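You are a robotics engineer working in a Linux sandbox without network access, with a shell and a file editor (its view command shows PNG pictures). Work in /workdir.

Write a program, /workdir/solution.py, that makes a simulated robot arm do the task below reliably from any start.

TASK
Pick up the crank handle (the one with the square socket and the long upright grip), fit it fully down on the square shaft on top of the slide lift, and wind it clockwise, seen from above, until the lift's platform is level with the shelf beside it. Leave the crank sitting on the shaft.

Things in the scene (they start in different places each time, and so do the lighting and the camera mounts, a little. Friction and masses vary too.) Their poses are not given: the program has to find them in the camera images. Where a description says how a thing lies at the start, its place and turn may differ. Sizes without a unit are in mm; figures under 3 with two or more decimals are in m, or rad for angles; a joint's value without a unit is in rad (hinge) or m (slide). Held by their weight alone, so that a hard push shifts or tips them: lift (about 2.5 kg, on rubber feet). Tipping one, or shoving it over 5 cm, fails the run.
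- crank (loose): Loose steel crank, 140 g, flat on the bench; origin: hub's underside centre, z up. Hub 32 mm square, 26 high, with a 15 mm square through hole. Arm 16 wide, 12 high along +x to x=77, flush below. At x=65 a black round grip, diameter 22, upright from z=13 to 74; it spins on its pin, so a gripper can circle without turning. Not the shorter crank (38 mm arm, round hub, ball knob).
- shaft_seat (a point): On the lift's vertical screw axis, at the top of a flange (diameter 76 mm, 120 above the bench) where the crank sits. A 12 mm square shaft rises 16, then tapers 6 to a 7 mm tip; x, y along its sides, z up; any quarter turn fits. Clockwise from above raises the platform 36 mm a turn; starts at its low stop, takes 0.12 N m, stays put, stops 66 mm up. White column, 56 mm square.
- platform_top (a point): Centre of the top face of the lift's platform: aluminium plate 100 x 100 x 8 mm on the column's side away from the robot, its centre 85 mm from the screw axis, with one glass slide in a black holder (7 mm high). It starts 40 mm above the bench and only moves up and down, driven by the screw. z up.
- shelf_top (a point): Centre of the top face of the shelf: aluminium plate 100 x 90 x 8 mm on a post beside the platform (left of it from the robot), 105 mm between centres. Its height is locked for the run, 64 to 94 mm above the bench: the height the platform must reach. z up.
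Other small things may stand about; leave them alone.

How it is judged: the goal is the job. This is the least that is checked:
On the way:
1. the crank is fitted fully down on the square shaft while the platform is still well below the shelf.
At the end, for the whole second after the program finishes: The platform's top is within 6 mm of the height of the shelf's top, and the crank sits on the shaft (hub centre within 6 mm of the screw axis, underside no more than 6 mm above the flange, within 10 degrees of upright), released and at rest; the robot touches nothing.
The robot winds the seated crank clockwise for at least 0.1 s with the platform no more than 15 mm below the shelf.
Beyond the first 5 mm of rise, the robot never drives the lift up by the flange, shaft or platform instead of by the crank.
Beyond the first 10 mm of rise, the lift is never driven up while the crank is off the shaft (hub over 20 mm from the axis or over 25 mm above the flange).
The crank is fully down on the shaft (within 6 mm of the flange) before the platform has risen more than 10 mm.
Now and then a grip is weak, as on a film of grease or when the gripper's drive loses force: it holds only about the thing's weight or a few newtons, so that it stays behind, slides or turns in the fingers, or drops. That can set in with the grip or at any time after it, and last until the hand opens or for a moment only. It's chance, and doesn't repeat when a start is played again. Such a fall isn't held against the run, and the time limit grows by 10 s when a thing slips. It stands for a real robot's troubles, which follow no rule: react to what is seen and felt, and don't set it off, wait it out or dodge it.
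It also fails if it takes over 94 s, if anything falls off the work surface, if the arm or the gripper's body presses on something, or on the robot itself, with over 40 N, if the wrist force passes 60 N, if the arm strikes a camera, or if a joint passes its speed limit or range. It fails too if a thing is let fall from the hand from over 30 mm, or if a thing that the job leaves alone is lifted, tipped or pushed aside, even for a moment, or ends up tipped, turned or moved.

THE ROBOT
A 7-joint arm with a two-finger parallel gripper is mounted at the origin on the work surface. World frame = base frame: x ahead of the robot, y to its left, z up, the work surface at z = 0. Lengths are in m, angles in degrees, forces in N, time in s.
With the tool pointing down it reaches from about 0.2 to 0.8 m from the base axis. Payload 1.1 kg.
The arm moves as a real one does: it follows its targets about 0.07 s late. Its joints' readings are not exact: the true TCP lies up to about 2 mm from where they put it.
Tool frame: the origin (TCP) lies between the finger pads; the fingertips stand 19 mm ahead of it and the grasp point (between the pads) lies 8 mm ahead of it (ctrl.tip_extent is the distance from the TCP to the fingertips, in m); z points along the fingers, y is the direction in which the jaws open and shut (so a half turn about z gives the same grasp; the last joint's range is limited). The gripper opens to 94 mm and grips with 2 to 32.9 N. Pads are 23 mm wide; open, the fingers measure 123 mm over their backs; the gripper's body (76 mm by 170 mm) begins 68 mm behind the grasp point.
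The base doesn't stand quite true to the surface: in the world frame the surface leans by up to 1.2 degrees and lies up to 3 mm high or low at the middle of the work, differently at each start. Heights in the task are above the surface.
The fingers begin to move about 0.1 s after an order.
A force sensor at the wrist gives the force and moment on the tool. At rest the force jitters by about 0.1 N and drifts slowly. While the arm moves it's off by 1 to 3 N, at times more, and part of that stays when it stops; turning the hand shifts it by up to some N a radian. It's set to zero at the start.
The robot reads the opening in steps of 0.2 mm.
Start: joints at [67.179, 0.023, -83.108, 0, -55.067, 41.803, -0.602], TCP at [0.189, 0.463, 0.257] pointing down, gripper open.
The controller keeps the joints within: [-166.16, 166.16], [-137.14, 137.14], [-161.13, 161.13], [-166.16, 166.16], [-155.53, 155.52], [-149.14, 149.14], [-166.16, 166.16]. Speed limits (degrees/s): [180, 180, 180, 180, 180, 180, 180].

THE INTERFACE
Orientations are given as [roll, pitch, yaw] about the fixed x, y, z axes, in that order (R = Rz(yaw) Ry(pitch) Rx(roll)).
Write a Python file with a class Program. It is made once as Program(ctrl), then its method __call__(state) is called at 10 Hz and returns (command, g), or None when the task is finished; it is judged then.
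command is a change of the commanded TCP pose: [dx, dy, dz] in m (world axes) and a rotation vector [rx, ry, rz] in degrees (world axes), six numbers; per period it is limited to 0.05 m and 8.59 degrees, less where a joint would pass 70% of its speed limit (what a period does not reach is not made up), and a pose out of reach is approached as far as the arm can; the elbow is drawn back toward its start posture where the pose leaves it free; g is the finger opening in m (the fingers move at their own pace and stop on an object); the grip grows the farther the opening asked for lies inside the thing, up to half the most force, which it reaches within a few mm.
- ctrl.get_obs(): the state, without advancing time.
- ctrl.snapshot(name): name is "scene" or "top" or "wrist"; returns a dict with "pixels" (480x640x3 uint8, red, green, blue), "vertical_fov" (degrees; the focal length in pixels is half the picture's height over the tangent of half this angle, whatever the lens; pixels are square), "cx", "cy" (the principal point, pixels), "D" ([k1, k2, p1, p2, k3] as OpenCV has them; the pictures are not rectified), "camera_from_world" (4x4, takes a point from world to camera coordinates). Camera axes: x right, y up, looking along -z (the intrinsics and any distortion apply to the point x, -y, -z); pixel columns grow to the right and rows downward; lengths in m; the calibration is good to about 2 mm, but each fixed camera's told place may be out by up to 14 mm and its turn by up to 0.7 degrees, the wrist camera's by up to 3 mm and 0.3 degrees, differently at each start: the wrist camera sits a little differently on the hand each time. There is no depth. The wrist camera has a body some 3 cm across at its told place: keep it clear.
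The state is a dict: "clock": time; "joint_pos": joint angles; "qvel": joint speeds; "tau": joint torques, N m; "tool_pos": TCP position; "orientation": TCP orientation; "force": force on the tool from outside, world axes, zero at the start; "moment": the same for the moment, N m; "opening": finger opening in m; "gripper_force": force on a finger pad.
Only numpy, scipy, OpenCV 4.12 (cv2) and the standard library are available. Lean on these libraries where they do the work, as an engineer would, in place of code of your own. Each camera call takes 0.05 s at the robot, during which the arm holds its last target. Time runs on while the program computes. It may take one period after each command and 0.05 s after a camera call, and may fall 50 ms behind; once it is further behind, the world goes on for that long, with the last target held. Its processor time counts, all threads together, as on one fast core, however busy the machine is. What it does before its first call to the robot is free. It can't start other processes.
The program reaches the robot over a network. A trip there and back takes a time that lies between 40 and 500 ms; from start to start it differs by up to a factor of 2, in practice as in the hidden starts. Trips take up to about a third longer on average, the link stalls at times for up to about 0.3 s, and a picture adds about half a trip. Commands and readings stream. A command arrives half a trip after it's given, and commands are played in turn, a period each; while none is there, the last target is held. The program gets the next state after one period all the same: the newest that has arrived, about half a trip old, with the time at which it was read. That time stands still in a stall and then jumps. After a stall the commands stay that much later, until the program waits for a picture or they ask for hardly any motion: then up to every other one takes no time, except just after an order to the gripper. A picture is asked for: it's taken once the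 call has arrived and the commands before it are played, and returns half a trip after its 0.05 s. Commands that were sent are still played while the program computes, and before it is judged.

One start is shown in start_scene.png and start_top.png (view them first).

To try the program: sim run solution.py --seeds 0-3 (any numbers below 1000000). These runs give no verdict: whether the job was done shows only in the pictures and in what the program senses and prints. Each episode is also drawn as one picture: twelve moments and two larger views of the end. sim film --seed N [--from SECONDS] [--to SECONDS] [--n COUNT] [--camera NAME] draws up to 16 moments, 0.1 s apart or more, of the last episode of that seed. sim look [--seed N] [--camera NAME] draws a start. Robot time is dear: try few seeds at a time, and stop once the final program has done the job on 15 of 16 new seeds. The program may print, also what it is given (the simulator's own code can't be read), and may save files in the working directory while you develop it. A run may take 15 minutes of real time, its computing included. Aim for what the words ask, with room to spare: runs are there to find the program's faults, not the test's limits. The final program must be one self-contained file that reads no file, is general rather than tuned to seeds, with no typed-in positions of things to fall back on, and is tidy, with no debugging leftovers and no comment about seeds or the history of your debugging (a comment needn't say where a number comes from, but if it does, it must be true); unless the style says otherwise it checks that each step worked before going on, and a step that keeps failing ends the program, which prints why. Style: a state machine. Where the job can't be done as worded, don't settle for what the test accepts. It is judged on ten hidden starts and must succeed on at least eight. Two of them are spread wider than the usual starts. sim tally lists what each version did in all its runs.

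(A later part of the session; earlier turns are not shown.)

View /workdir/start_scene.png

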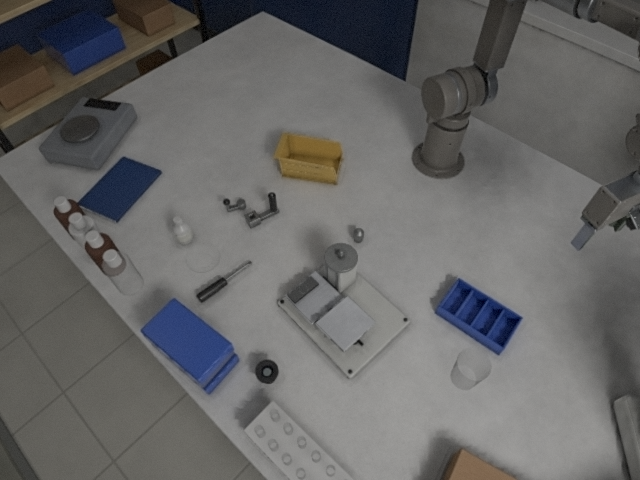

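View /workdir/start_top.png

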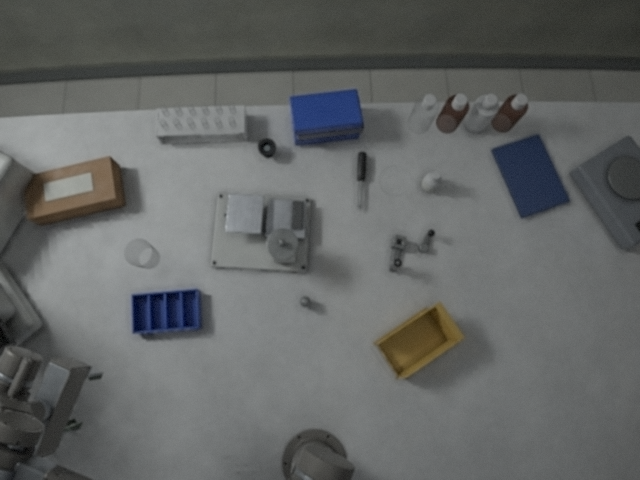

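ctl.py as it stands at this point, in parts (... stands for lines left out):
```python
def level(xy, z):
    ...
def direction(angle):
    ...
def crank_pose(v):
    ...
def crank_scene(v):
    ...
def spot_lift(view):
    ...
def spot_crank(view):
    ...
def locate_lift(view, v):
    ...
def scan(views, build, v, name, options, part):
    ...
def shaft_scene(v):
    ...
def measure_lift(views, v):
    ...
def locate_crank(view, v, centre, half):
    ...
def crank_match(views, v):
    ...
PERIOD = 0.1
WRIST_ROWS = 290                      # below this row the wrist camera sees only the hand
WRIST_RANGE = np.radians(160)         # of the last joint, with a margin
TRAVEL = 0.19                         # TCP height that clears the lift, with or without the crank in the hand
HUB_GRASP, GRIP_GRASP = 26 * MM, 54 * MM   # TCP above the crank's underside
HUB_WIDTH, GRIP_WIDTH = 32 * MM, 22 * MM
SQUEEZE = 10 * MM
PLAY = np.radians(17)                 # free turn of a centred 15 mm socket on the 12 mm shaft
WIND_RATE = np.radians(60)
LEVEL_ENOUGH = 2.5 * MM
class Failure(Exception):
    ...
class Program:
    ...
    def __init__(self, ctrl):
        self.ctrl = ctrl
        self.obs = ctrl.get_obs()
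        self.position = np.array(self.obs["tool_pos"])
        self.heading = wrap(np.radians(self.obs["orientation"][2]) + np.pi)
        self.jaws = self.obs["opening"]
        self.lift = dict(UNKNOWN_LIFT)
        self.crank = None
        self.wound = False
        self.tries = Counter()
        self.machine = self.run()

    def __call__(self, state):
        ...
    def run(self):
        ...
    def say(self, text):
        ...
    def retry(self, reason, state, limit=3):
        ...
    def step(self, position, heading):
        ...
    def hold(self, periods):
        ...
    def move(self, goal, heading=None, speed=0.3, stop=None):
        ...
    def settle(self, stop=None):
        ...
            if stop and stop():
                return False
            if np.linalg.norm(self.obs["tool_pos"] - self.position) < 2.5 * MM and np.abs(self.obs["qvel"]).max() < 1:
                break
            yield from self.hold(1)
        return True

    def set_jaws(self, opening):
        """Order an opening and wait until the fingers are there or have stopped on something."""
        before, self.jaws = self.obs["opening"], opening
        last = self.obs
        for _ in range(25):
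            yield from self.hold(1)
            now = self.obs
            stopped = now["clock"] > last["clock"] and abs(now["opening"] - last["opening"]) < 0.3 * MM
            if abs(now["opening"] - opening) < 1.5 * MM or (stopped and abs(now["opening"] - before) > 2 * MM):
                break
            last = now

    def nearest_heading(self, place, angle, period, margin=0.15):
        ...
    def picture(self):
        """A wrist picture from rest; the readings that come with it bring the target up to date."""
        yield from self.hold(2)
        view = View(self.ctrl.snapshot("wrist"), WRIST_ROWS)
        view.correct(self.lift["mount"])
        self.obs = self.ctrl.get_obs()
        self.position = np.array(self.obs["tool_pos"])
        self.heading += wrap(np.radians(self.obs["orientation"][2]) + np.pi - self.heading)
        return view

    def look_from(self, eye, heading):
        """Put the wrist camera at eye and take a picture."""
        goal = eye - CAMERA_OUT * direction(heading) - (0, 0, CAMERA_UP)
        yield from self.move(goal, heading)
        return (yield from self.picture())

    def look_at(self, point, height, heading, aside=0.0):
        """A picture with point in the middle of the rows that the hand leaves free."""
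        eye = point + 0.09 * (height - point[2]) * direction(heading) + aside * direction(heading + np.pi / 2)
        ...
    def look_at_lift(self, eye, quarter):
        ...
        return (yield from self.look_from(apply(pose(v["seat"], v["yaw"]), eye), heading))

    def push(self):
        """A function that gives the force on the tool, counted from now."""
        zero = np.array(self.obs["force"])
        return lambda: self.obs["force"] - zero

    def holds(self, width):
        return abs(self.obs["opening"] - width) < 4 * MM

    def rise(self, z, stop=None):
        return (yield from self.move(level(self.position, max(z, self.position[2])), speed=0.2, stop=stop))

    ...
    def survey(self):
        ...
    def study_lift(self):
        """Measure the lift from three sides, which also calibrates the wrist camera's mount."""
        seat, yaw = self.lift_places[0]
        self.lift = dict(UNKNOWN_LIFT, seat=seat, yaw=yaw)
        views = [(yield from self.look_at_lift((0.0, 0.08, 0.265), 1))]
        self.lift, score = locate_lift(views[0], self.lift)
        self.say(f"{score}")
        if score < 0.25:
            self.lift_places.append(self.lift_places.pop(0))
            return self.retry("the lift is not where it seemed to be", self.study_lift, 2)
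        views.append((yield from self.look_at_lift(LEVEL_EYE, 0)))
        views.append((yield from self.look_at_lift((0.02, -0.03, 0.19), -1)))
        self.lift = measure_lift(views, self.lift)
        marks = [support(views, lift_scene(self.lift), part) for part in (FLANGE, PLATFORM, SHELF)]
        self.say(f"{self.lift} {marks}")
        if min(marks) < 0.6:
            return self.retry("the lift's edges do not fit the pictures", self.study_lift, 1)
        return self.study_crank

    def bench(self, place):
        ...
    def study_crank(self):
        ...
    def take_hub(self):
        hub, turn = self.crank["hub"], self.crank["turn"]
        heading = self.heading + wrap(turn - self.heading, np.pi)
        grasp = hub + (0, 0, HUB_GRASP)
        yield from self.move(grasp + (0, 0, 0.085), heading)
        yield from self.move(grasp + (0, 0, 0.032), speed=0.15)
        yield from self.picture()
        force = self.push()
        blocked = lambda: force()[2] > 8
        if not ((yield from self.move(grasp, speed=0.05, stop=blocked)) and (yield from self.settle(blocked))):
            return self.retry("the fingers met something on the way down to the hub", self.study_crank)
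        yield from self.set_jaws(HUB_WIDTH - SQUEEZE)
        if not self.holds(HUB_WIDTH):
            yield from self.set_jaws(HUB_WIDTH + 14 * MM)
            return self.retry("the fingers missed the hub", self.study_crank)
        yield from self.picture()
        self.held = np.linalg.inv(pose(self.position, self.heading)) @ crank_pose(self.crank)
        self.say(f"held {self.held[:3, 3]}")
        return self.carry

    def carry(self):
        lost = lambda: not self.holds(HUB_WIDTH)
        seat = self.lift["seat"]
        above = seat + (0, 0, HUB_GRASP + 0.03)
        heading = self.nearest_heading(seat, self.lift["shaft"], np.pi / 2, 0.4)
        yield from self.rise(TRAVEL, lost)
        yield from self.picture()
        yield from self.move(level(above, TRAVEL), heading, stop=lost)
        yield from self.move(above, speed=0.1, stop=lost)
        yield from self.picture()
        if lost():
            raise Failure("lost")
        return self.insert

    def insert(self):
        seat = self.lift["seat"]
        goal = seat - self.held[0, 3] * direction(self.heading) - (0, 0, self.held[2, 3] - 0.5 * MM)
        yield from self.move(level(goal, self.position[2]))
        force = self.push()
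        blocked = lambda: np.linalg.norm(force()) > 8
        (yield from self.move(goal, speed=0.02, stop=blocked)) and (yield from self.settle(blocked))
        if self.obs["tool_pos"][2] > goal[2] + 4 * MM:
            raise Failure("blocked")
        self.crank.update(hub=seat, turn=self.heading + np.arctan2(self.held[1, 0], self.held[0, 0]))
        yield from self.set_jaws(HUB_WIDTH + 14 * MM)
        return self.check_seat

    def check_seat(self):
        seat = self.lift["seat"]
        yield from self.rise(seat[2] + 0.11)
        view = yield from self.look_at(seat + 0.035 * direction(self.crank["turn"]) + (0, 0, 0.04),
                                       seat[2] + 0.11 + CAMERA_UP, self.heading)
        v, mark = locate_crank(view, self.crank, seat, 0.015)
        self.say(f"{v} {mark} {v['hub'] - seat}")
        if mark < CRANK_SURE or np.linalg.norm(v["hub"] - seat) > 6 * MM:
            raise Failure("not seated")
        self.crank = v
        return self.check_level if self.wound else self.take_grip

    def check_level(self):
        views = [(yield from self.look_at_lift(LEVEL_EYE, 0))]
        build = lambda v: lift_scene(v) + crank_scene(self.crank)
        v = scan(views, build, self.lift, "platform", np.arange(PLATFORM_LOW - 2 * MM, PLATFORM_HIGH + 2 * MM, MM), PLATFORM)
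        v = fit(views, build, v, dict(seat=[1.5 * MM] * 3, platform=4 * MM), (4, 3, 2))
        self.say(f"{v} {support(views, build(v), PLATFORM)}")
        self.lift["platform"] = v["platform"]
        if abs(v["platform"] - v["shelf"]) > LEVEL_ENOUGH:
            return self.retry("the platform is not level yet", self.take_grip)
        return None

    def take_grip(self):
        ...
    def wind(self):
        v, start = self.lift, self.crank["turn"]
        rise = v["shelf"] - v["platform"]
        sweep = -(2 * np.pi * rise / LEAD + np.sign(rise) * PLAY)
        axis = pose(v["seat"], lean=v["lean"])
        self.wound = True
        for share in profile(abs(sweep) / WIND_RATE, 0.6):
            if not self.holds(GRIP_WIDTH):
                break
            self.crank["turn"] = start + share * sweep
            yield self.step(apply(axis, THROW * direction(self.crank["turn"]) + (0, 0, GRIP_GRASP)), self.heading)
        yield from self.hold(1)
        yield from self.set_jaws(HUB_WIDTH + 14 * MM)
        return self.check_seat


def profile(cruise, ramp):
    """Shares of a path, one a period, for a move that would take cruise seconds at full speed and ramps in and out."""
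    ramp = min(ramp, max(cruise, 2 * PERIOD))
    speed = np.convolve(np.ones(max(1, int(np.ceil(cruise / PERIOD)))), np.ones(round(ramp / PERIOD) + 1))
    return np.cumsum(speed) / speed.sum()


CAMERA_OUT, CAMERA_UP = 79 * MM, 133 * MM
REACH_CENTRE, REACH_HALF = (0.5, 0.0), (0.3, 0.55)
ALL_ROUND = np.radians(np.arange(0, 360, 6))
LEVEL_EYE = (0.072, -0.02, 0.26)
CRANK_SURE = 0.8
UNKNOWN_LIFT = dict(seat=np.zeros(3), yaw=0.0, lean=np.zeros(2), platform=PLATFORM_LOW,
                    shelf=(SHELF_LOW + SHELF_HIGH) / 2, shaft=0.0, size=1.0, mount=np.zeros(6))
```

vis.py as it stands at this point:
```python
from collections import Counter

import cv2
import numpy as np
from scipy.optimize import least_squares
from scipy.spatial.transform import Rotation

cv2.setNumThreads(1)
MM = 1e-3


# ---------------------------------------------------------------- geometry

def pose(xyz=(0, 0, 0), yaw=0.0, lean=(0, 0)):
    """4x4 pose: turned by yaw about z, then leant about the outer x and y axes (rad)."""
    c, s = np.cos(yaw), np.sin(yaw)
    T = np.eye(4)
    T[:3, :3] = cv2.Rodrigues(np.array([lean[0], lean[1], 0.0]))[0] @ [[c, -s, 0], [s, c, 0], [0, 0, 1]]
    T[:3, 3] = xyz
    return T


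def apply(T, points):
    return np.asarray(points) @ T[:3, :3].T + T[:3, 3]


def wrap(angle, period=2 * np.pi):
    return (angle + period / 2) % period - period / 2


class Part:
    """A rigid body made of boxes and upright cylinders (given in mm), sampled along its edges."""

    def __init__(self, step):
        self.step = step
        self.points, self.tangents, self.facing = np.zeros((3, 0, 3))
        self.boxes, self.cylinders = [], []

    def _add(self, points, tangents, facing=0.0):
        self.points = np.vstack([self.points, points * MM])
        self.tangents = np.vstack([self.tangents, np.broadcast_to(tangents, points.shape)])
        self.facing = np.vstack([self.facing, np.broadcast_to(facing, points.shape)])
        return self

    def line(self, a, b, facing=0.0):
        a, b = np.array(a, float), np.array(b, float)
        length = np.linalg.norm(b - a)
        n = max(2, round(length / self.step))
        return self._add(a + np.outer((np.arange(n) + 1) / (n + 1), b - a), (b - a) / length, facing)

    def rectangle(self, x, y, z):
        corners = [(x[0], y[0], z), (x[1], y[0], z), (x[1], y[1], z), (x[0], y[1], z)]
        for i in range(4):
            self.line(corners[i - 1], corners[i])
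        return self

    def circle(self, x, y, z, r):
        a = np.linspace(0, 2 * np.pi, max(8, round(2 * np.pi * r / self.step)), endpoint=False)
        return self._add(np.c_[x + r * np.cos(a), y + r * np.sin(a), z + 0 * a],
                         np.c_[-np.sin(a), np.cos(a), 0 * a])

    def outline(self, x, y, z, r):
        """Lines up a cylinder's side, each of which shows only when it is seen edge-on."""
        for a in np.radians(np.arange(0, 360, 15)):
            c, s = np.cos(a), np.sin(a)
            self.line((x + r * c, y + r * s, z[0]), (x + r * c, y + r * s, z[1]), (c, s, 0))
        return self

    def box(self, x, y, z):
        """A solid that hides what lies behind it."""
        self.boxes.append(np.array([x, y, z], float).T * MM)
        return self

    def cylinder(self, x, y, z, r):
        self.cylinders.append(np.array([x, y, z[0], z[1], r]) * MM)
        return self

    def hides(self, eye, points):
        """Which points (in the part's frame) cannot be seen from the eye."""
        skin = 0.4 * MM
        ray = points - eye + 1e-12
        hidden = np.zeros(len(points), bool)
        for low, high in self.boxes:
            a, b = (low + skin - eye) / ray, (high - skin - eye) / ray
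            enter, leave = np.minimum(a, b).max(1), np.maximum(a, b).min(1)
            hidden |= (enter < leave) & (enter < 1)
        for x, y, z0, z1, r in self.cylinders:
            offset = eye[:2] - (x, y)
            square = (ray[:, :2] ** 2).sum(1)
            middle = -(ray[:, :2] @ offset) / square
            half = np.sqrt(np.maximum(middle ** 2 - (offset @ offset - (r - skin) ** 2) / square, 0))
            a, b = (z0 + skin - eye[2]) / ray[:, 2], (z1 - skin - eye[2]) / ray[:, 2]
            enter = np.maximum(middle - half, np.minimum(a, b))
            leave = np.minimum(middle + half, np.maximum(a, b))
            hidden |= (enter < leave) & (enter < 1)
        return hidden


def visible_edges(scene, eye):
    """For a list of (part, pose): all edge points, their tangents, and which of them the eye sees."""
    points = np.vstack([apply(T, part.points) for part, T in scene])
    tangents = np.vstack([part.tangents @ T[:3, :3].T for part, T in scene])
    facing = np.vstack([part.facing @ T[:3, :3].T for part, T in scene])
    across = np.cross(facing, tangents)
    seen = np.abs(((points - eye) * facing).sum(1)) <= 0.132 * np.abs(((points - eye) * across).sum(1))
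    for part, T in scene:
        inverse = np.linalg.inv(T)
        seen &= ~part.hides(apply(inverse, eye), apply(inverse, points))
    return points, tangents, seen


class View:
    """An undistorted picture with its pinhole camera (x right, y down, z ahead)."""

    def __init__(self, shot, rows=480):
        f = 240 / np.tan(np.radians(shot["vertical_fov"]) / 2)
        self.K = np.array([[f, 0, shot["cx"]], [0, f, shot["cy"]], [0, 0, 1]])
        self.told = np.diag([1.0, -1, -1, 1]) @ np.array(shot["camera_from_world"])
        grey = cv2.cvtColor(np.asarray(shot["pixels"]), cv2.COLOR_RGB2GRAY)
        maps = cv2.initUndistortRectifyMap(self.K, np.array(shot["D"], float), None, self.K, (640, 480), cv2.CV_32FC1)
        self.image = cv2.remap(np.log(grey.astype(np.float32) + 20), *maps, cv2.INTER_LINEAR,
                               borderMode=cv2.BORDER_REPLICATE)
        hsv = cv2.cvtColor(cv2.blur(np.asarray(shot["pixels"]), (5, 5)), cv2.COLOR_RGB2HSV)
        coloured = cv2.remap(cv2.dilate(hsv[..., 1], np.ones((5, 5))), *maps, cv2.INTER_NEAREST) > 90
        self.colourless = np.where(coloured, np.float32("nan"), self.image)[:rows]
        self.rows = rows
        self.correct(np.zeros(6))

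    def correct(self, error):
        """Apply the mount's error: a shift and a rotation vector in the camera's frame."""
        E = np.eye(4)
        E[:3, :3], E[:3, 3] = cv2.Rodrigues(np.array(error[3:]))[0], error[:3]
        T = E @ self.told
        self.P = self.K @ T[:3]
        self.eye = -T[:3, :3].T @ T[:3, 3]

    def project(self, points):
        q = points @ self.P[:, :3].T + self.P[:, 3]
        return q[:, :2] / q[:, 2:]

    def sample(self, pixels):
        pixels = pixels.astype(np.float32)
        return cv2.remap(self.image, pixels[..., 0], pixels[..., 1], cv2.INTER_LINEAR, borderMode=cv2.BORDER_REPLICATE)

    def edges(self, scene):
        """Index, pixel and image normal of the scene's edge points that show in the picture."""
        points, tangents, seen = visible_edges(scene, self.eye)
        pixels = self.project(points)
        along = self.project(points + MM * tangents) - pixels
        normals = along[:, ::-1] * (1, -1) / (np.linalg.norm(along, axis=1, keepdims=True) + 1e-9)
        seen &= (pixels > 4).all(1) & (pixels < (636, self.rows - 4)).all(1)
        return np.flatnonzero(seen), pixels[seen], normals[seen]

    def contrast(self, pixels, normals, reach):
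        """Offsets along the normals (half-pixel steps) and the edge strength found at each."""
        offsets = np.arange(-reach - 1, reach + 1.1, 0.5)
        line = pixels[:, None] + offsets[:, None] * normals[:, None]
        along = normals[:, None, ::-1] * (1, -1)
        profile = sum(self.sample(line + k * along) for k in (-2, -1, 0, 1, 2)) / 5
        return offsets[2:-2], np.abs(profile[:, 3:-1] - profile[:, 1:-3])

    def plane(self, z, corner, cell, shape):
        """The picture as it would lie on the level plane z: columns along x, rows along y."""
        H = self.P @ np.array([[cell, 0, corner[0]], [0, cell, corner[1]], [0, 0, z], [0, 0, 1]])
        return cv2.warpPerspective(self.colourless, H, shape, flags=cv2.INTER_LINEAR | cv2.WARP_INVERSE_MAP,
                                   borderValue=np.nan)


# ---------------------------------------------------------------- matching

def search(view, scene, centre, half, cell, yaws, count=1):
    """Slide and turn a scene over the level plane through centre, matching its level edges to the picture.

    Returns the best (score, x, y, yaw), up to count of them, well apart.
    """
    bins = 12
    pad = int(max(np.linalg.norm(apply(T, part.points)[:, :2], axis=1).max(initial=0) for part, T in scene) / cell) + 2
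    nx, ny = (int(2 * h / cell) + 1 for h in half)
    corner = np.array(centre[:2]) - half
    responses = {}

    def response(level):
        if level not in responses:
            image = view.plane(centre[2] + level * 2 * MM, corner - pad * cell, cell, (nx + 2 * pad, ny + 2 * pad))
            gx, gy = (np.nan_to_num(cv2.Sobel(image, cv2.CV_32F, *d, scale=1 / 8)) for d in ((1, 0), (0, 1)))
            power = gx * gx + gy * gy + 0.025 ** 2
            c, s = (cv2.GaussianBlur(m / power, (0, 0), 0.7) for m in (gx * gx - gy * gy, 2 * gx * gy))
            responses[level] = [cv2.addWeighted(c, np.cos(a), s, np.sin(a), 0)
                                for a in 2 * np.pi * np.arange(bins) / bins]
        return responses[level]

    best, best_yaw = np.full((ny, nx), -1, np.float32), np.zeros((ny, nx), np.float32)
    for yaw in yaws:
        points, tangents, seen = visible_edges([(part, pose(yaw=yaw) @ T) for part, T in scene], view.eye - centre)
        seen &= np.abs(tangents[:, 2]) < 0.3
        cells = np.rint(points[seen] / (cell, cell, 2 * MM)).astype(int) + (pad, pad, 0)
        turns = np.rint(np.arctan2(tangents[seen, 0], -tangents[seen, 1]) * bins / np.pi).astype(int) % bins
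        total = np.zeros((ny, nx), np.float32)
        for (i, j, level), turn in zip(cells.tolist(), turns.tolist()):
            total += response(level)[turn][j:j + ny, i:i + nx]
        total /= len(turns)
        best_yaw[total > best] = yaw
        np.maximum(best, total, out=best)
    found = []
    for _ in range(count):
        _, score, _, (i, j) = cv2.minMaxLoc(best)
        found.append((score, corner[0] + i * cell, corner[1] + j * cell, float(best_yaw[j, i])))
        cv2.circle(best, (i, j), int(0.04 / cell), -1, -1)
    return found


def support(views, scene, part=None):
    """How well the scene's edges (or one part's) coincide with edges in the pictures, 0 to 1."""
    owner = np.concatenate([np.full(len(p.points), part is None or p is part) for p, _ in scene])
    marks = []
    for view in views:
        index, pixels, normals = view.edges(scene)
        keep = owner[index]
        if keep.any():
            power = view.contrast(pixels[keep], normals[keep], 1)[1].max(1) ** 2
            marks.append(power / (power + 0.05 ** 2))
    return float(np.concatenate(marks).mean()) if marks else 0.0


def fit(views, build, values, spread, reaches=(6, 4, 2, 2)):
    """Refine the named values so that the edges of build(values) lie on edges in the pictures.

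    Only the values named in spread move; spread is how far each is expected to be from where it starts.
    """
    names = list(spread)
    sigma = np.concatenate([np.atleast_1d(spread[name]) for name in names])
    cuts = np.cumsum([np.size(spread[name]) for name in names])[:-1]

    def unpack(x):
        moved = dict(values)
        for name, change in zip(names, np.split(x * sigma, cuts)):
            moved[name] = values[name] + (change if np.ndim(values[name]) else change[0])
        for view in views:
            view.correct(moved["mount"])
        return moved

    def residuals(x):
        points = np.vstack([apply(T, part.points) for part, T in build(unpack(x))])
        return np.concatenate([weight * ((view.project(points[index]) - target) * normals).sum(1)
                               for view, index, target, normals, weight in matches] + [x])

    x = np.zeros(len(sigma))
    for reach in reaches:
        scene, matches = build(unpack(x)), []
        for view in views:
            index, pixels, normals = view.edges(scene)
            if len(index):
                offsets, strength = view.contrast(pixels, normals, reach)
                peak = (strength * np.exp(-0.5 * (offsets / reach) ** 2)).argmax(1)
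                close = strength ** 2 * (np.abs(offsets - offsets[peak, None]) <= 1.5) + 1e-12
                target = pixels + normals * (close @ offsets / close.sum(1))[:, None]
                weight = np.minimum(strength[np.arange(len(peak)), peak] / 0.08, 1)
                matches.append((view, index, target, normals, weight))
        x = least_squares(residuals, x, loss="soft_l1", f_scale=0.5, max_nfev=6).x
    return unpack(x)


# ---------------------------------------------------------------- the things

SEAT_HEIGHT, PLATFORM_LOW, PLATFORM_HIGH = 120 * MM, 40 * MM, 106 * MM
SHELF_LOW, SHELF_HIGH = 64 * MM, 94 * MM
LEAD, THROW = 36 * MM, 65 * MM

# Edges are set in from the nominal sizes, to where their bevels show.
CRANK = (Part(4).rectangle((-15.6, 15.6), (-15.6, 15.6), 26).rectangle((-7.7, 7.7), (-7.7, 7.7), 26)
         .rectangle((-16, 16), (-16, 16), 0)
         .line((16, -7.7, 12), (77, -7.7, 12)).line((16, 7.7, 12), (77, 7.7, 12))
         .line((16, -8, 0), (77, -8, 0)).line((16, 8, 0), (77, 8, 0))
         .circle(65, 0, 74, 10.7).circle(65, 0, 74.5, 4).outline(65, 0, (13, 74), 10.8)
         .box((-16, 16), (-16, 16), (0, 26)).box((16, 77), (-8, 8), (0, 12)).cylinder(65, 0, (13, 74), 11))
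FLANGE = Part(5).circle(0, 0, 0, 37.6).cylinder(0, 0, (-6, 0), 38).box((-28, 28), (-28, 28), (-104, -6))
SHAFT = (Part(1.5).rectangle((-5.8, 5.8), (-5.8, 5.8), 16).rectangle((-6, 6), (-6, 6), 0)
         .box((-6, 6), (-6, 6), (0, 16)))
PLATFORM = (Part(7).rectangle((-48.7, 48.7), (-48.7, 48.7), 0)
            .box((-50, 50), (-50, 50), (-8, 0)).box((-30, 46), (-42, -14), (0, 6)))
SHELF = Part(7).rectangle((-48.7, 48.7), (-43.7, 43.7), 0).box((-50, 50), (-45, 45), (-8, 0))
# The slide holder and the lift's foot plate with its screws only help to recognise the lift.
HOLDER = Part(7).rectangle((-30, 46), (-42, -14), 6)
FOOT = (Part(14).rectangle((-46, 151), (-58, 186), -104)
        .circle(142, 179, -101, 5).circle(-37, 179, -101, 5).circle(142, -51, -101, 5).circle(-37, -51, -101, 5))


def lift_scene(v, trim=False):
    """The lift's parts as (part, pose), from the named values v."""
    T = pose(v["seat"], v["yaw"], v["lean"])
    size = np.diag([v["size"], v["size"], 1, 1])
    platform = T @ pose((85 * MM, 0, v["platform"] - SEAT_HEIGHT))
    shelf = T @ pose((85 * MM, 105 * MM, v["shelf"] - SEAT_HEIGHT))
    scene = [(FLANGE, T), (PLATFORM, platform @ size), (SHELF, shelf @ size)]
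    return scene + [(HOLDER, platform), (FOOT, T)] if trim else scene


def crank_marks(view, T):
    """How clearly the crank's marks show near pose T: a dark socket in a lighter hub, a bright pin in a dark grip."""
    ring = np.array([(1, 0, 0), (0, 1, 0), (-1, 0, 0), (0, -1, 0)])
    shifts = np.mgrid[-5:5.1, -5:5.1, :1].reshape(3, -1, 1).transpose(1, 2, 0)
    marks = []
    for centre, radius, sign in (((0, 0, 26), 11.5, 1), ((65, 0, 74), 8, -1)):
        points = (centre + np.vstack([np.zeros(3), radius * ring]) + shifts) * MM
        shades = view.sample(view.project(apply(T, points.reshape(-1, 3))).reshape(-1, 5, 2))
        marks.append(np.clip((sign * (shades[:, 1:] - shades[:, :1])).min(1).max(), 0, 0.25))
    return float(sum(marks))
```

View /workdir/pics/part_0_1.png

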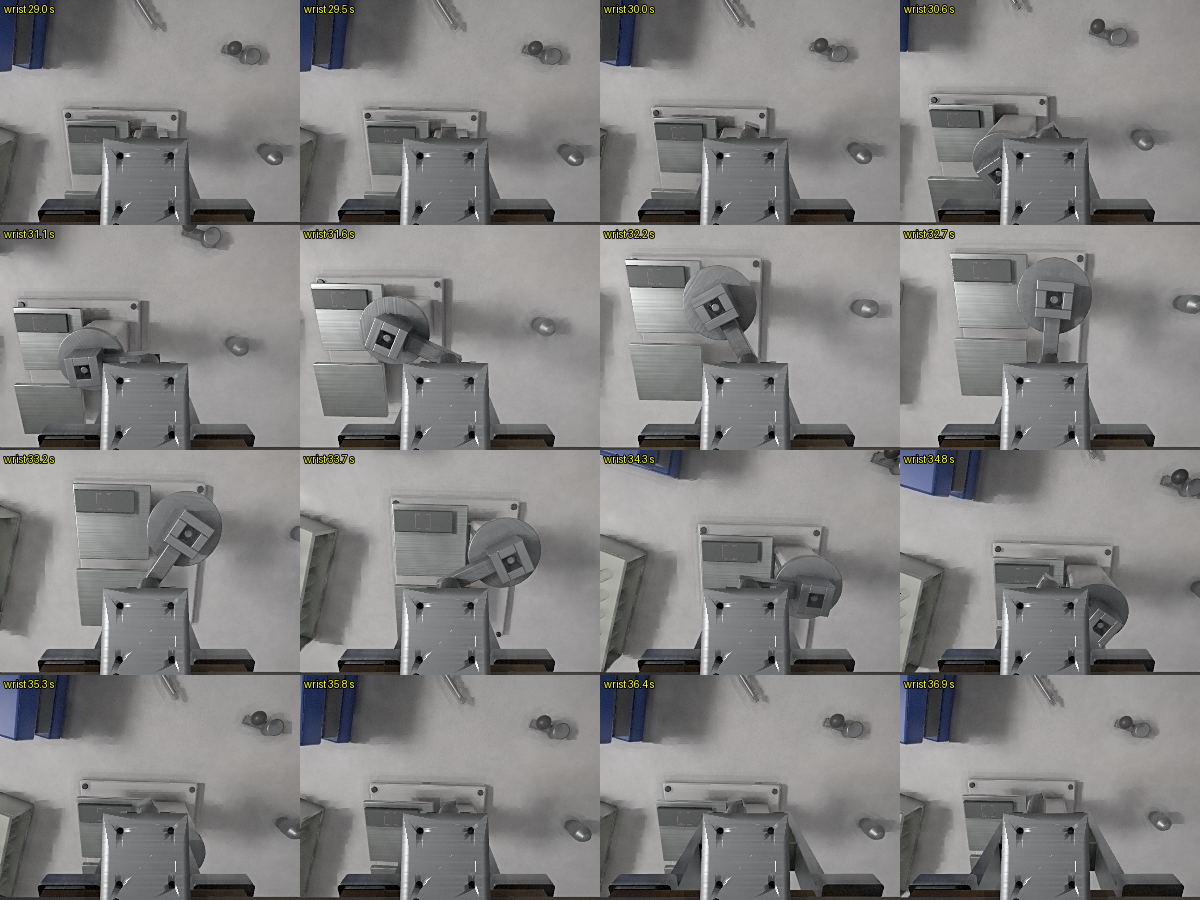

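```bash
cd /workdir; cat > t3.py <<'E'
exec(open('vis.py').read()+open('ctl.py').read())
import pickle
np.set_printoptions(precision=4,suppress=True,linewidth=150,legacy='1.25')
L=pickle.load(open('data/run_dc4df.pkl','rb'))
lift=[n[3] for n in L['notes'] if n[1]=='take_hub'][0]; cr=[n[4] for n in L['notes'] if n[1]=='take_hub'][0]
V={i:View(d,290) for i,d in enumerate(L['shots'])}
for w in V.values(): w.correct(lift['mount'])
def draw(view,scene,k=1.5):
    im=cv2.cvtColor(np.clip(np.exp(view.image[:300])-20,0,255).astype('u1'),cv2.COLOR_GRAY2BGR);im=cv2.resize(im,None,fx=k,fy=k,interpolation=cv2.INTER_CUBIC)
    for p in view.edges(scene)[1]: cv2.circle(im,tuple(np.rint(((p+.5)*k-.5)*16).astype(int)),20,(0,0,255),-1,cv2.LINE_AA,4)
    return im
cv2.imwrite('m.png',np.hstack([draw(V[i],crank_scene(cr),3)[:,600:1200] for i in (4,6,7)]))
T=pose(lift['seat'],lift['yaw'],lift['lean'])
for i in (2,3,11,12,13,14):
    g=np.mgrid[-36:36:.4,-36:36:.4]*MM
    im=V[i].sample(V[i].project(apply(T,np.c_[g[0].ravel(),g[1].ravel(),0*g[0].ravel()])).reshape(*g[0].shape,2))
    r=np.hypot(*g);gx,gy=np.gradient(im);z=(gx+1j*gy)**2;z=z/(abs(z)+1e-5)
    print(i,np.degrees(np.angle(z[(r>.026)&(r<.034)].mean())/2))
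for I in ([11],[12],[11,12],[13],[14],[13,14]):
    c=[n[4] for n in L['notes'] if n[1]=='check_level'][I[0]>12]
    b=lambda v:lift_scene(v)+crank_scene(c)
    v=fit([V[i] for i in I],b,dict(lift,platform=.074),dict(seat=[.0015]*3,platform=.004,size=.005),(4,3,2));print(I,v['platform'],v['size'])
E
python3 t3.py
```

View /workdir/m.png

```text
2 89.43483
3 89.50686
11 -61.333183
12 -73.55487
13 -49.836544
14 -73.493195
[11] 0.0723624388211538 1.0050744664723819
[12] 0.07018398995757495 1.0051537843523353
[11, 12] 0.0712751153330213 1.0041745258885948
[13] 0.07343341247982706 1.0075994434791542
[14] 0.0720631785181213 1.005432083386944
[13, 14] 0.07332238826530248 1.006754719235278
```

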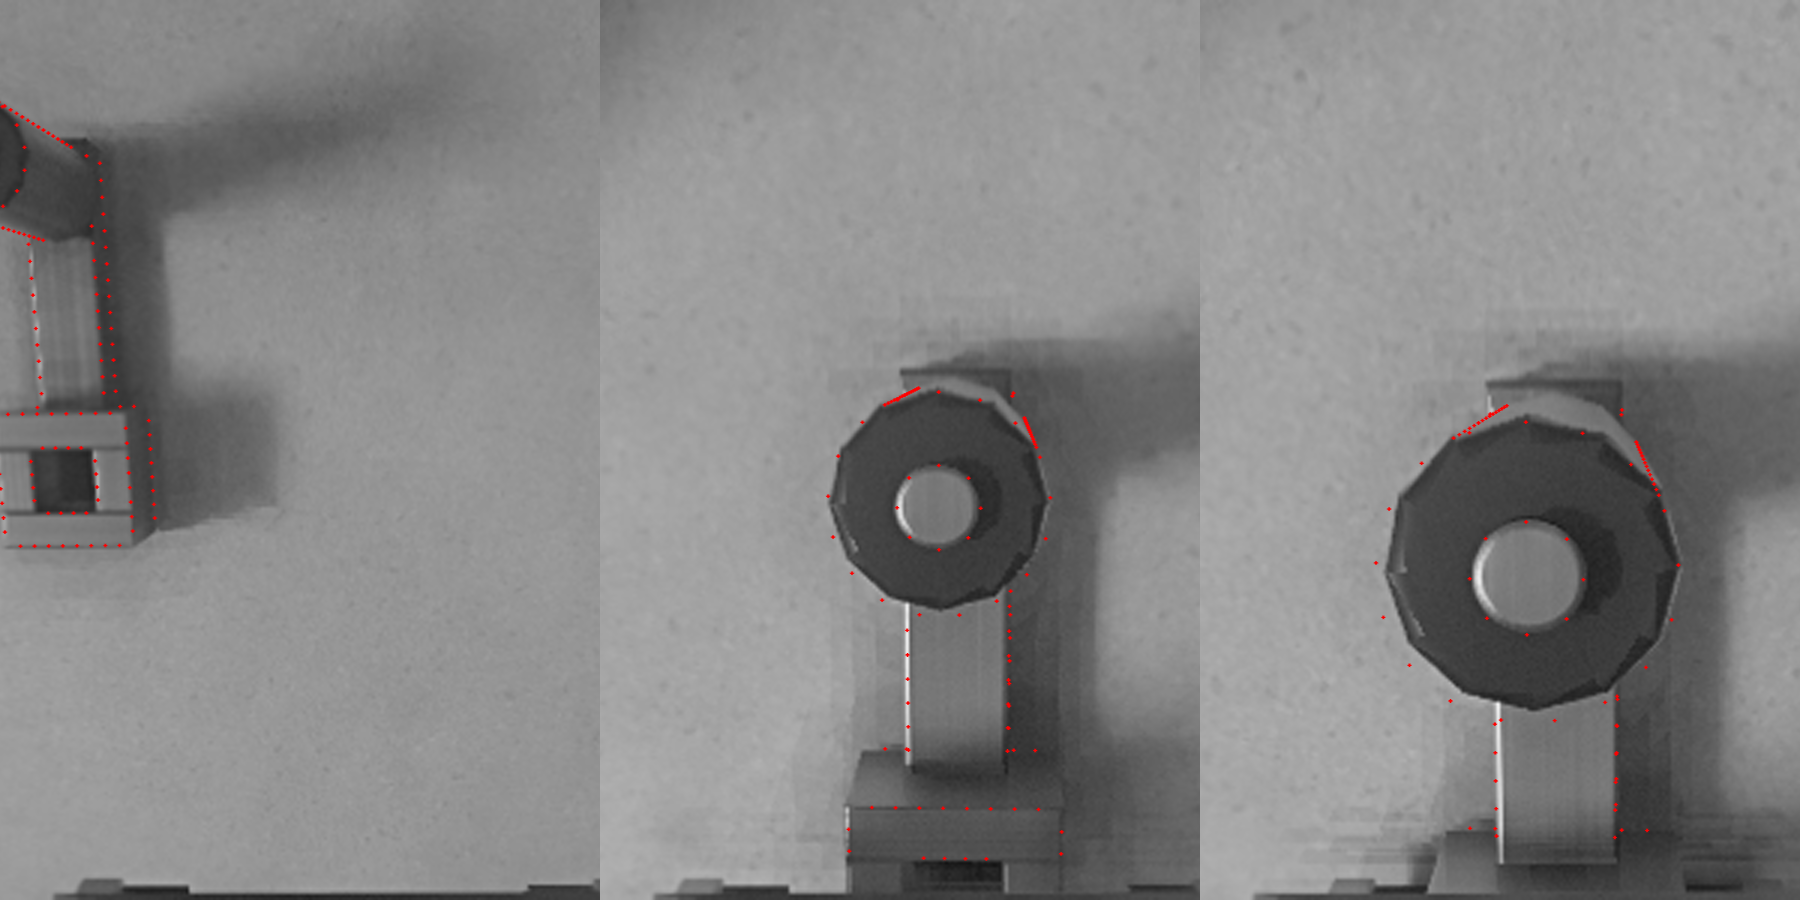

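```bash
cd /workdir; python3 - <<'E'
s=open('vis.py').read()
s=s.replace('''.circle(65, 0, 74, 10.7).circle(65, 0, 74.5, 4).outline(65, 0, (13, 74), 10.8)''','''.line((77, -8, 12), (77, 8, 12)).line((77, -8, 0), (77, 8, 0))
         .circle(65, 0, 73, 10.4).circle(65, 0, 75, 3.9).outline(65, 0, (13, 72), 10.6)''')
s=s.replace("cylinder(65, 0, (13, 74), 11)","cylinder(65, 0, (13, 73), 10.6)")
open('vis.py','w').write(s)
s=open('ctl.py').read()
s=s.replace('''        """A wrist picture from rest; the readings that come with it bring the target up to date."""''','''        """A wrist picture from rest. If the arm has fallen short of its target, carry on from where it is."""''')
s=s.replace('''        self.position = np.array(self.obs["tool_pos"])
        self.heading += wrap(np.radians(self.obs["orientation"][2]) + np.pi - self.heading)
        return view''','''        behind = wrap(np.radians(self.obs["orientation"][2]) + np.pi - self.heading)
        if np.linalg.norm(self.obs["tool_pos"] - self.position) > 5 * MM or abs(behind) > 0.03:
            self.position, self.heading = np.array(self.obs["tool_pos"]), self.heading + behind
        return view''')
s=s.replace('''    def set_jaws(''','''    def descend(self, goal, speed, stop):
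        """Go down to goal from right above it, steering out the arm's sideways error on the way."""
        start, trim = self.position, np.zeros(3)
        for share in profile(np.linalg.norm(goal - start) / speed, 0.4):
            if stop():
                return False
            trim += 0.1 * np.clip(level(goal - self.obs["tool_pos"], 0), -MM, MM)
            yield self.step(level(goal, start[2] + share * (goal[2] - start[2])) + trim, self.heading)
        return (yield from self.settle(stop))

    def set_jaws(''')
a=s.index("        yield from self.move(grasp + (0, 0, 0.085)");b=s.index('            return self.retry("the fingers met something on the way down to the hub')
s=s[:a]+'''        yield from self.move(grasp + (0, 0, 0.085), heading)
        yield from self.move(grasp + (0, 0, 0.035), speed=0.15)
        yield from self.settle()
        force = self.push()
        if not (yield from self.descend(grasp, 0.04, lambda: force()[2] > 8)):
'''+s[b:]
s=s.replace('''        yield from self.picture()
        self.held = np.linalg.inv(pose(self.position, self.heading)) @ crank_pose(self.crank)
        self.say(f"held {self.held[:3, 3]}")
''','''        self.held = np.linalg.inv(self.hand()) @ crank_pose(self.crank)
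        self.say(f"held {self.held[:3, 3]}")
''')
s=s.replace('''    def holds(''','''    def hand(self):
        """The hand's measured pose: at the TCP, x toward the camera's side, z up."""
        T = pose(self.obs["tool_pos"])
        T[:3, :3] = Rotation.from_euler("xyz", self.obs["orientation"], degrees=True).as_matrix() * (-1, 1, -1)
        return T

    def holds(''')
s=s.replace('''        yield from self.rise(TRAVEL, lost)
        yield from self.picture()
''','''        yield from self.rise(TRAVEL, lost)
        yield from self.check_hand()
''')
s=s.replace('''        yield from self.picture()
        if lost():
            raise Failure("lost")
        return self.insert
''','''        yield from self.check_hand()
        return self.insert

    def check_hand(self):
        view = yield from self.picture()
        build = lambda v: [(CRANK, self.hand() @ pose(v["slide"], lean=(0, v["droop"])) @ self.held)]
        v = fit([view], build, dict(slide=np.zeros(3), droop=0.0, mount=self.lift["mount"]), dict(slide=[MM] * 3, droop=0.02), (8, 5, 3))
        mark = support([view], build(v))
        self.say(f"hand {v['slide']} {v['droop']:.3f} {mark:.2f} {self.obs['opening']} {self.obs['gripper_force']}")
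        if not self.holds(HUB_WIDTH) or (self.held[0, 0] > 0 and mark < 0.6):
            self.ctrl.snapshot("scene")
            raise Failure("lost")
''')
s=s.replace('''        (yield from self.move(goal, speed=0.02, stop=blocked)) and (yield from self.settle(blocked))
''','''        yield from self.descend(goal, 0.018, blocked)
''')
s=s.replace('''        self.crank = v
        return self.check_level if''','''        self.crank, self.seat_view = v, view
        return self.check_level if''')
s=s.replace('''        views = [(yield from self.look_at_lift(LEVEL_EYE, 0))]
''','''        side = 1 if self.heading > self.lift["yaw"] else -1
        views = [(yield from self.look_at_lift((-0.03, 0.055 + 0.02 * side, 0.255), side)), self.seat_view]
''')
s=s.replace("dict(seat=[1.5 * MM] * 3, platform=4 * MM), (4, 3, 2))","dict(seat=[1.5 * MM] * 3, platform=4 * MM, size=0.005), (4, 3, 2))")
s=s.replace("LEVEL_EYE, 0","(0.072, -0.02, 0.26), 0").replace("LEVEL_EYE = (0.072, -0.02, 0.26)\n","")
a=s.index('        axis = pose(v["seat"], lean');b=s.index('        yield from self.set_jaws(HUB_WIDTH + 14 * MM)\n        return self.check_seat\n\n\ndef profile')
s=s[:a]+'''        axis = pose(v["seat"], lean=v["lean"])
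        circle = lambda turn: apply(axis, THROW * direction(turn) + (0, 0, GRIP_GRASP))
        home = self.position - circle(start) + (0, 0, MM)
        give = np.zeros(3)
        force = self.push()
        self.wound = True
        turns = start + sweep * profile(abs(sweep) / WIND_RATE, 0.6)
        for turn in np.r_[turns, turns[-1] - np.sign(sweep) * np.radians([0, 0, 1, 2, 3])]:
            if not self.holds(GRIP_WIDTH):
                break
            outward = level(self.obs["tool_pos"] - v["seat"], 0) / THROW
            give += 0.05 * MM * beyond(force() @ outward, 1.0) * outward
            give[2] += 0.03 * MM * beyond(force()[2], 1.5)
            give = np.clip(give, -4 * MM, 4 * MM)
            self.crank["turn"] = turn
            yield self.step(circle(turn) + home + give, self.heading)
        self.say(f"give {give} {home}")
'''+s[b:]
s=s.replace('''def profile(''','''def beyond(value, band):
    return value - np.clip(value, -band, band)


def profile(''')
open('ctl.py','w').write(s)
E
cat vis.py ctl.py devtail.py > dev.py; sim run dev.py --seeds 1-6 | sed -e "s/'mount.*}/}/; s/array//g" | cut -c1-260
```

```text
seed 1: ran (41.03 s, 1.46 s of it while the program computed)
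  peaks (forces smoothed over 0.04 s; joint_speed as a share of its limit): {'wrist_N': 11.87, 'joint_speed': 0.45}
  printed:
      0.0 s  survey
      1.1 s  study_lift
      4.0 s  0.5181108713150024
      8.5 s  {'seat': ([0.6101, 0.0826, 0.1205]), 'yaw': 0.3652439904058403, 'lean': ([-0.0112,  0.0214]), 'platform': 0.04, 'shelf': 0.0744513761652677, 'shaft': 0.38478690894012313, 'size': 1.0054015832862695, } [0.9157907962799072, 0.9455605745315552, 0.895
      8.5 s  study_crank
     11.3 s  {'hub': ([ 0.5731, -0.2453,  0.0012]), 'turn': 4.936854245033161, 'tilt': ([-0.0112,  0.0214]), } 1.3253875374794006
     12.7 s  {'hub': ([ 0.5732, -0.2454,  0.0006]), 'turn': 4.938121089271674, 'tilt': ([-0.0112,  0.0214]), } 1.373937964439392
     12.7 s  take_hub
     16.3 s  held [-0.0005  0.0002 -0.0268]
     16.3 s  carry
     18.2 s  hand [-0.0004 -0.0006 -0.0014] 0.010 0.92 0.032076 16.337484419345856
     20.8 s  hand [-0.0004 -0.0004 -0.0011] 0.009 0.90 0.032076 16.33738209027797
     20.8 s  insert
     23.7 s  check_seat
     25.5 s  {'hub': ([0.6099, 0.0821, 0.1205]), 'turn': 5.112126955447433, 'tilt': ([-0.0112,  0.0214]), } 1.4616265892982483 [-0.0002 -0.0005 -0.    ]
     25.5 s  take_grip
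     28.4 s  wind
     35.6 s  give [-0.004  -0.0016 -0.0001] [-0.0002 -0.0005  0.001 ]
     36.2 s  check_seat
     38.1 s  {'hub': ([0.6109, 0.0831, 0.12  ]), 'turn': 5.305813194445396, 'tilt': ([-0.0112,  0.0214]), } 1.4403511881828308 [ 0.0008  0.0006 -0.0006]
     38.1 s  check_level
     39.4 s  {'seat': ([0.6111, 0.0833, 0.1215]), 'yaw': 0.3652439904058403, 'lean': ([-0.0112,  0.0214]), 'platform': 0.07274915043579333, 'shelf': 0.0744513761652677, 'shaft': 0.38478690894012313, 'size': 1.0056651487016588, } 0.8914393782615662
    log dc4df
seed 2: ran (41.81 s, 1.26 s of it while the program computed)
  peaks (forces smoothed over 0.04 s; joint_speed as a share of its limit): {'wrist_N': 10.99, 'joint_speed': 0.58}
  printed:
      0.0 s  survey
      0.8 s  study_lift
      3.6 s  0.43750542402267456
      7.9 s  {'seat': ([0.456 , 0.0163, 0.1202]), 'yaw': -0.32674318856304263, 'lean': ([ 0.0232, -0.0019]), 'platform': 0.04, 'shelf': 0.08068221382763956, 'shaft': -0.32984206117756654, 'size': 1.0078044469697454, } [0.9115532636642456, 0.8203617334365845, 0
      7.9 s  study_crank
     10.8 s  {'hub': ([ 0.5532, -0.3448, -0.0052]), 'turn': 6.146502244139704, 'tilt': ([ 0.0232, -0.0019]), } 1.399792730808258
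     11.9 s  {'hub': ([ 0.5531, -0.3451, -0.0058]), 'turn': 6.149290564944762, 'tilt': ([ 0.0232, -0.0019]), } 1.4229757189750671
     11.9 s  take_hub
     15.4 s  held [-0.0003 -0.0004 -0.0267]
     15.4 s  carry
     17.3 s  hand [ 0.0005  0.0004 -0.0014] 0.010 0.93 0.032076 16.36458443594165
     20.0 s  hand [ 0.0002  0.0004 -0.0013] 0.010 0.93 0.032076 16.364371759118512
     20.0 s  insert
     22.9 s  check_seat
     24.6 s  {'hub': ([0.4567, 0.0151, 0.1207]), 'turn': 5.918005436205378, 'tilt': ([ 0.0232, -0.0019]), } 1.4179202318191528 [ 0.0006 -0.0012  0.0005]
     24.6 s  take_grip
     27.5 s  wind
     35.7 s  give [-0.004   0.0018 -0.0015] [ 0.0006 -0.0012  0.0015]
     36.3 s  check_seat
     38.1 s  {'hub': ([0.4566, 0.0163, 0.1197]), 'turn': 5.035603355394961, 'tilt': ([ 0.0232, -0.0019]), } 1.4176394939422607 [ 0.0006  0.     -0.0005]
     38.1 s  check_level
     40.2 s  {'seat': ([0.4568, 0.0158, 0.1212]), 'yaw': -0.32674318856304263, 'lean': ([ 0.0232, -0.0019]), 'platform': 0.07909350796056308, 'shelf': 0.08068221382763956, 'shaft': -0.32984206117756654, 'size': 1.013192668942268, } 0.8907111883163452
    log b25b8
seed 3: ran (60.04 s, 1.39 s of it while the program computed)
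  peaks (forces smoothed over 0.04 s; joint_speed as a share of its limit): {'wrist_N': 9.44, 'joint_speed': 0.56}
  printed:
      0.0 s  survey
      0.7 s  study_lift
      3.2 s  0.5009465217590332
      7.7 s  {'seat': ([0.4892, 0.171 , 0.1211]), 'yaw': 0.06215664866713515, 'lean': ([ 0.0072, -0.02  ]), 'platform': 0.04, 'shelf': 0.06498327888306575, 'shaft': 0.06971623671313285, 'size': 1.002500885101198, } [0.9506741166114807, 0.9267164468765259, 0.94
      7.7 s  study_crank
     10.7 s  {'hub': ([ 0.5768, -0.1225, -0.0008]), 'turn': 2.381285026599654, 'tilt': ([ 0.0072, -0.02  ]), } 1.3863509893417358
     13.2 s  {'hub': ([ 0.5769, -0.1219,  0.001 ]), 'turn': 2.380214773350774, 'tilt': ([ 0.0072, -0.02  ]), } 1.3939248919487
     13.2 s  take_hub
     16.9 s  held [-0.0002  0.0004 -0.0268]
     16.9 s  carry
     18.9 s  hand [ 0.0005 -0.0008 -0.0005] 0.008 0.98 0.031878 16.37413088232279
     21.4 s  hand [ 0.0003 -0.0007  0.    ] 0.011 0.94 0.031878 16.374070141464472
     21.4 s  insert
     24.3 s  check_seat
     26.1 s  {'hub': ([0.4891, 0.1716, 0.121 ]), 'turn': 1.6480766745578532, 'tilt': ([ 0.0072, -0.02  ]), } 1.459294080734253 [-0.      0.0006 -0.0001]
     26.1 s  take_grip
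     29.1 s  wind
     34.7 s  give [ 0.0008  0.0024 -0.0011] [-0.      0.0006  0.0009]
     35.3 s  check_seat
     37.0 s  {'hub': ([0.4876, 0.1706, 0.1195]), 'turn': 3.8717972958006412, 'tilt': ([ 0.0072, -0.02  ]), } 1.3834460973739624 [-0.0016 -0.0004 -0.0017]
     37.0 s  check_level
     38.2 s  {'seat': ([0.4884, 0.1698, 0.121 ]), 'yaw': 0.06215664866713515, 'lean': ([ 0.0072, -0.02  ]), 'platform': 0.061600030690160214, 'shelf': 0.06498327888306575, 'shaft': 0.06971623671313285, 'size': 1.0138717337723921, } 0.8776093125343323
     38.2 s  the platform is not level yet
     38.2 s  take_grip
     41.9 s  wind
     43.9 s  give [ 0.0018  0.     -0.0001] [-0.0016 -0.0004 -0.0007]
     44.5 s  check_seat
     46.1 s  {'hub': ([0.4863, 0.1709, 0.1193]), 'turn': 3.238165150051125, 'tilt': ([ 0.0072, -0.02  ]), } 1.4513700008392334 [-0.0029 -0.0001 -0.0019]
     46.1 s  check_level
     47.9 s  {'seat': ([0.4862, 0.1707, 0.1217]), 'yaw': 0.06215664866713515, 'lean': ([ 0.0072, -0.02  ]), 'platform': 0.06226717928944292, 'shelf': 0.06498327888306575, 'shaft': 0.06971623671313285, 'size': 1.0173435028741995, } 0.8560709953308105
     47.9 s  the platform is not level yet
     47.9 s  take_grip
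     52.0 s  wind
     53.9 s  give [ 0.0003 -0.      0.0001] [-0.0029 -0.0001 -0.0009]
     54.5 s  check_seat
     56.1 s  {'hub': ([0.4863, 0.171 , 0.1198]), 'turn': 2.6854637390647875, 'tilt': ([ 0.0072, -0.02  ]), } 1.4474704265594482 [-0.0028 -0.0001 -0.0013]
     56.1 s  check_level
     58.4 s  {'seat': ([0.4864, 0.1707, 0.1219]), 'yaw': 0.06215664866713515, 'lean': ([ 0.0072, -0.02  ]), 'platform': 0.06571507436004848, 'shelf': 0.06498327888306575, 'shaft': 0.06971623671313285, 'size': 1.0083342053341613, } 0.880535900592804
    log 3cbd9
seed 4: ran (45.18 s, 1.17 s of it while the program computed)
  peaks (forces smoothed over 0.04 s; joint_speed as a share of its limit): {'wrist_N': 11.94, 'joint_speed': 0.53}
  printed:
      0.0 s  survey
      0.9 s  study_lift
      3.9 s  0.4504331052303314
      8.6 s  {'seat': ([0.5541, 0.0527, 0.1223]), 'yaw': -0.332236363407119, 'lean': ([0.0015, 0.016 ]), 'platform': 0.04, 'shelf': 0.08043029508978312, 'shaft': -0.3248260310338894, 'size': 1.0056527768299177, } [0.8937808871269226, 0.8604336380958557, 0.8765
      8.6 s  study_crank
     11.8 s  {'hub': ([ 0.5502, -0.2022,  0.0019]), 'turn': 0.1070682319584084, 'tilt': ([0.0015, 0.016 ]), } 1.3894930481910706
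     13.1 s  {'hub': ([ 0.5503, -0.2024,  0.0016]), 'turn': 0.10841545939046218, 'tilt': ([0.0015, 0.016 ]), } 1.4230142831802368
     13.1 s  take_hub
     17.3 s  held [-0.0002 -0.0004 -0.0268]
     17.3 s  carry
     19.4 s  hand [0.0014 0.0002 0.0004] 0.006 0.95 0.031878 16.406888480996713
     21.8 s  hand [0.0016 0.0002 0.0005] 0.005 0.96 0.031878 16.407160424860194
     21.8 s  insert
     24.9 s  check_seat
     26.9 s  {'hub': ([0.5543, 0.0531, 0.1209]), 'turn': 5.963047158729213, 'tilt': ([0.0015, 0.016 ]), } 1.4661898016929626 [ 0.0002  0.0003 -0.0014]
     26.9 s  take_grip
     30.2 s  wind
     38.4 s  give [-0.004  -0.0014 -0.0008] [ 0.0002  0.0003 -0.0004]
     39.1 s  check_seat
     41.1 s  {'hub': ([0.5548, 0.0523, 0.121 ]), 'turn': 5.097078546040918, 'tilt': ([0.0015, 0.016 ]), } 1.4394562244415283 [ 0.0006 -0.0005 -0.0013]
     41.1 s  check_level
     43.5 s  {'seat': ([0.5549, 0.0519, 0.1222]), 'yaw': -0.332236363407119, 'lean': ([0.0015, 0.016 ]), 'platform': 0.07843503447254715, 'shelf': 0.08043029508978312, 'shaft': -0.3248260310338894, 'size': 1.0064462554740647, } 0.7836983799934387
    log 979af
seed 5: ran (37.21 s, 0.79 s of it while the program computed)
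  peaks (forces smoothed over 0.04 s; joint_speed as a share of its limit): {'wrist_N': 9.89, 'joint_speed': 0.45}
  printed:
      0.0 s  survey
      0.6 s  study_lift
      3.4 s  0.4867194890975952
      7.8 s  {'seat': ([0.5104, 0.0364, 0.1213]), 'yaw': -0.16917374755700518, 'lean': ([0.0193, 0.004 ]), 'platform': 0.04, 'shelf': 0.06438336097543032, 'shaft': -0.17027337325123662, 'size': 1.0040526809044263, } [0.8952488899230957, 0.9235551953315735, 0.9
      7.8 s  study_crank
     10.2 s  {'hub': ([ 0.5883, -0.2028, -0.0051]), 'turn': 4.545464636179148, 'tilt': ([0.0193, 0.004 ]), } 1.3386491537094116
     11.4 s  {'hub': ([ 0.5878, -0.2027, -0.0039]), 'turn': 4.546422106878237, 'tilt': ([0.0193, 0.004 ]), } 1.3802644610404968
     11.4 s  take_hub
     15.0 s  held [-0.0004 -0.     -0.0268]
     15.0 s  carry
     16.8 s  hand [-0.0005 -0.0004  0.0013] 0.007 0.98 0.031878 16.417151882196777
     19.1 s  hand [-0.0003 -0.0006  0.0004] -0.000 0.96 0.031878 16.41733609721996
     19.1 s  insert
     22.0 s  check_seat
     23.8 s  {'hub': ([0.5105, 0.0362, 0.1204]), 'turn': 4.556330159653759, 'tilt': ([0.0193, 0.004 ]), } 1.4685611724853516 [ 0.0001 -0.0002 -0.001 ]
     23.8 s  take_grip
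     26.7 s  wind
     32.2 s  give [-0.0023 -0.0024 -0.0008] [ 0.0001 -0.0002  0.    ]
     32.9 s  check_seat
     34.5 s  {'hub': ([0.5094, 0.0368, 0.1197]), 'turn': 0.3194609861001458, 'tilt': ([0.0193, 0.004 ]), } 1.4377034902572632 [-0.001   0.0003 -0.0016]
     34.5 s  check_level
     35.7 s  {'seat': ([0.5097, 0.0368, 0.1226]), 'yaw': -0.16917374755700518, 'lean': ([0.0193, 0.004 ]), 'platform': 0.06274406087879364, 'shelf': 0.06438336097543032, 'shaft': -0.17027337325123662, 'size': 1.0022850826971026, } 0.931963324546814
    log 17887
seed 6: ran (54.54 s, 1.33 s of it while the program computed)
  peaks (forces smoothed over 0.04 s; joint_speed as a share of its limit): {'wrist_N': 13.18, 'joint_speed': 0.58}
  printed:
      0.0 s  survey
      0.7 s  study_lift
      3.3 s  0.4131106734275818
      7.7 s  {'seat': ([0.4455, 0.0545, 0.1273]), 'yaw': -0.10147020520514954, 'lean': ([0.0091, 0.0181]), 'platform': 0.04, 'shelf': 0.09290478905475796, 'shaft': -0.0979492757553594, 'size': 1.0053153099231453, } [0.9118742942810059, 0.8187848329544067, 0.89
      7.7 s  study_crank
     10.5 s  {'hub': ([ 0.6141, -0.2454,  0.002 ]), 'turn': 2.8727704554983333, 'tilt': ([0.0091, 0.0181]), } 1.3492895364761353
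     11.5 s  {'hub': ([ 0.6142, -0.2453,  0.0025]), 'turn': 2.874970009702421, 'tilt': ([0.0091, 0.0181]), } 1.3814071416854858
     11.5 s  take_hub
     15.6 s  held [-0.0002 -0.0004 -0.0267]
     15.6 s  carry
     17.6 s  hand [ 0.0006  0.     -0.0002] -0.003 0.95 0.031878 16.434444012120366
     20.0 s  hand [ 0.0002  0.     -0.0001] -0.002 0.95 0.031878 16.434701727703214
     20.0 s  insert
     22.9 s  check_seat
     25.1 s  {'hub': ([0.446 , 0.0537, 0.1273]), 'turn': 3.054498282538372, 'tilt': ([0.0091, 0.0181]), } 1.4247459769248962 [ 0.0005 -0.0007 -0.0001]
     25.1 s  take_grip
     27.7 s  wind
     38.0 s  give [-0.0036  0.0024 -0.0007] [ 0.0005 -0.0007  0.0009]
     38.6 s  check_seat
     40.5 s  {'hub': ([0.4453, 0.055 , 0.1276]), 'turn': 0.06805394195098362, 'tilt': ([0.0091, 0.0181]), } 1.4674091339111328 [-0.0003  0.0005  0.0002]
     40.5 s  check_level
     42.7 s  {'seat': ([0.4451, 0.0545, 0.1276]), 'yaw': -0.10147020520514954, 'lean': ([0.0091, 0.0181]), 'platform': 0.0898427951842782, 'shelf': 0.09290478905475796, 'shaft': -0.0979492757553594, 'size': 1.0024700172649503, } 0.8662923574447632
     42.7 s  the platform is not level yet
     42.7 s  take_grip
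     46.6 s  wind
     48.5 s  give [-0.0005  0.0001 -0.0001] [-0.0003  0.0005  0.0012]
     49.1 s  check_seat
     50.9 s  {'hub': ([0.445 , 0.0548, 0.127 ]), 'turn': 5.704255449134497, 'tilt': ([0.0091, 0.0181]), } 1.4647728204727173 [-0.0005  0.0004 -0.0003]
     50.9 s  check_level
     53.0 s  {'seat': ([0.4451, 0.0544, 0.1275]), 'yaw': -0.10147020520514954, 'lean': ([0.0091, 0.0181]), 'platform': 0.09402990725668246, 'shelf': 0.09290478905475796, 'shaft': -0.0979492757553594, 'size': 1.0023354308424344, } 0.8746276497840881
    log 87c6b
seed 1 drawn, picture: /workdir/pics/film_23_1.png
seed 2 drawn, picture: /workdir/pics/film_23_2.png
seed 3 drawn, picture: /workdir/pics/film_23_3.png
seed 4 drawn, picture: /workdir/pics/film_23_4.png
seed 5 drawn, picture: /workdir/pics/film_23_5.png
seed 6 drawn, picture: /workdir/pics/film_23_6.png
6 run
```

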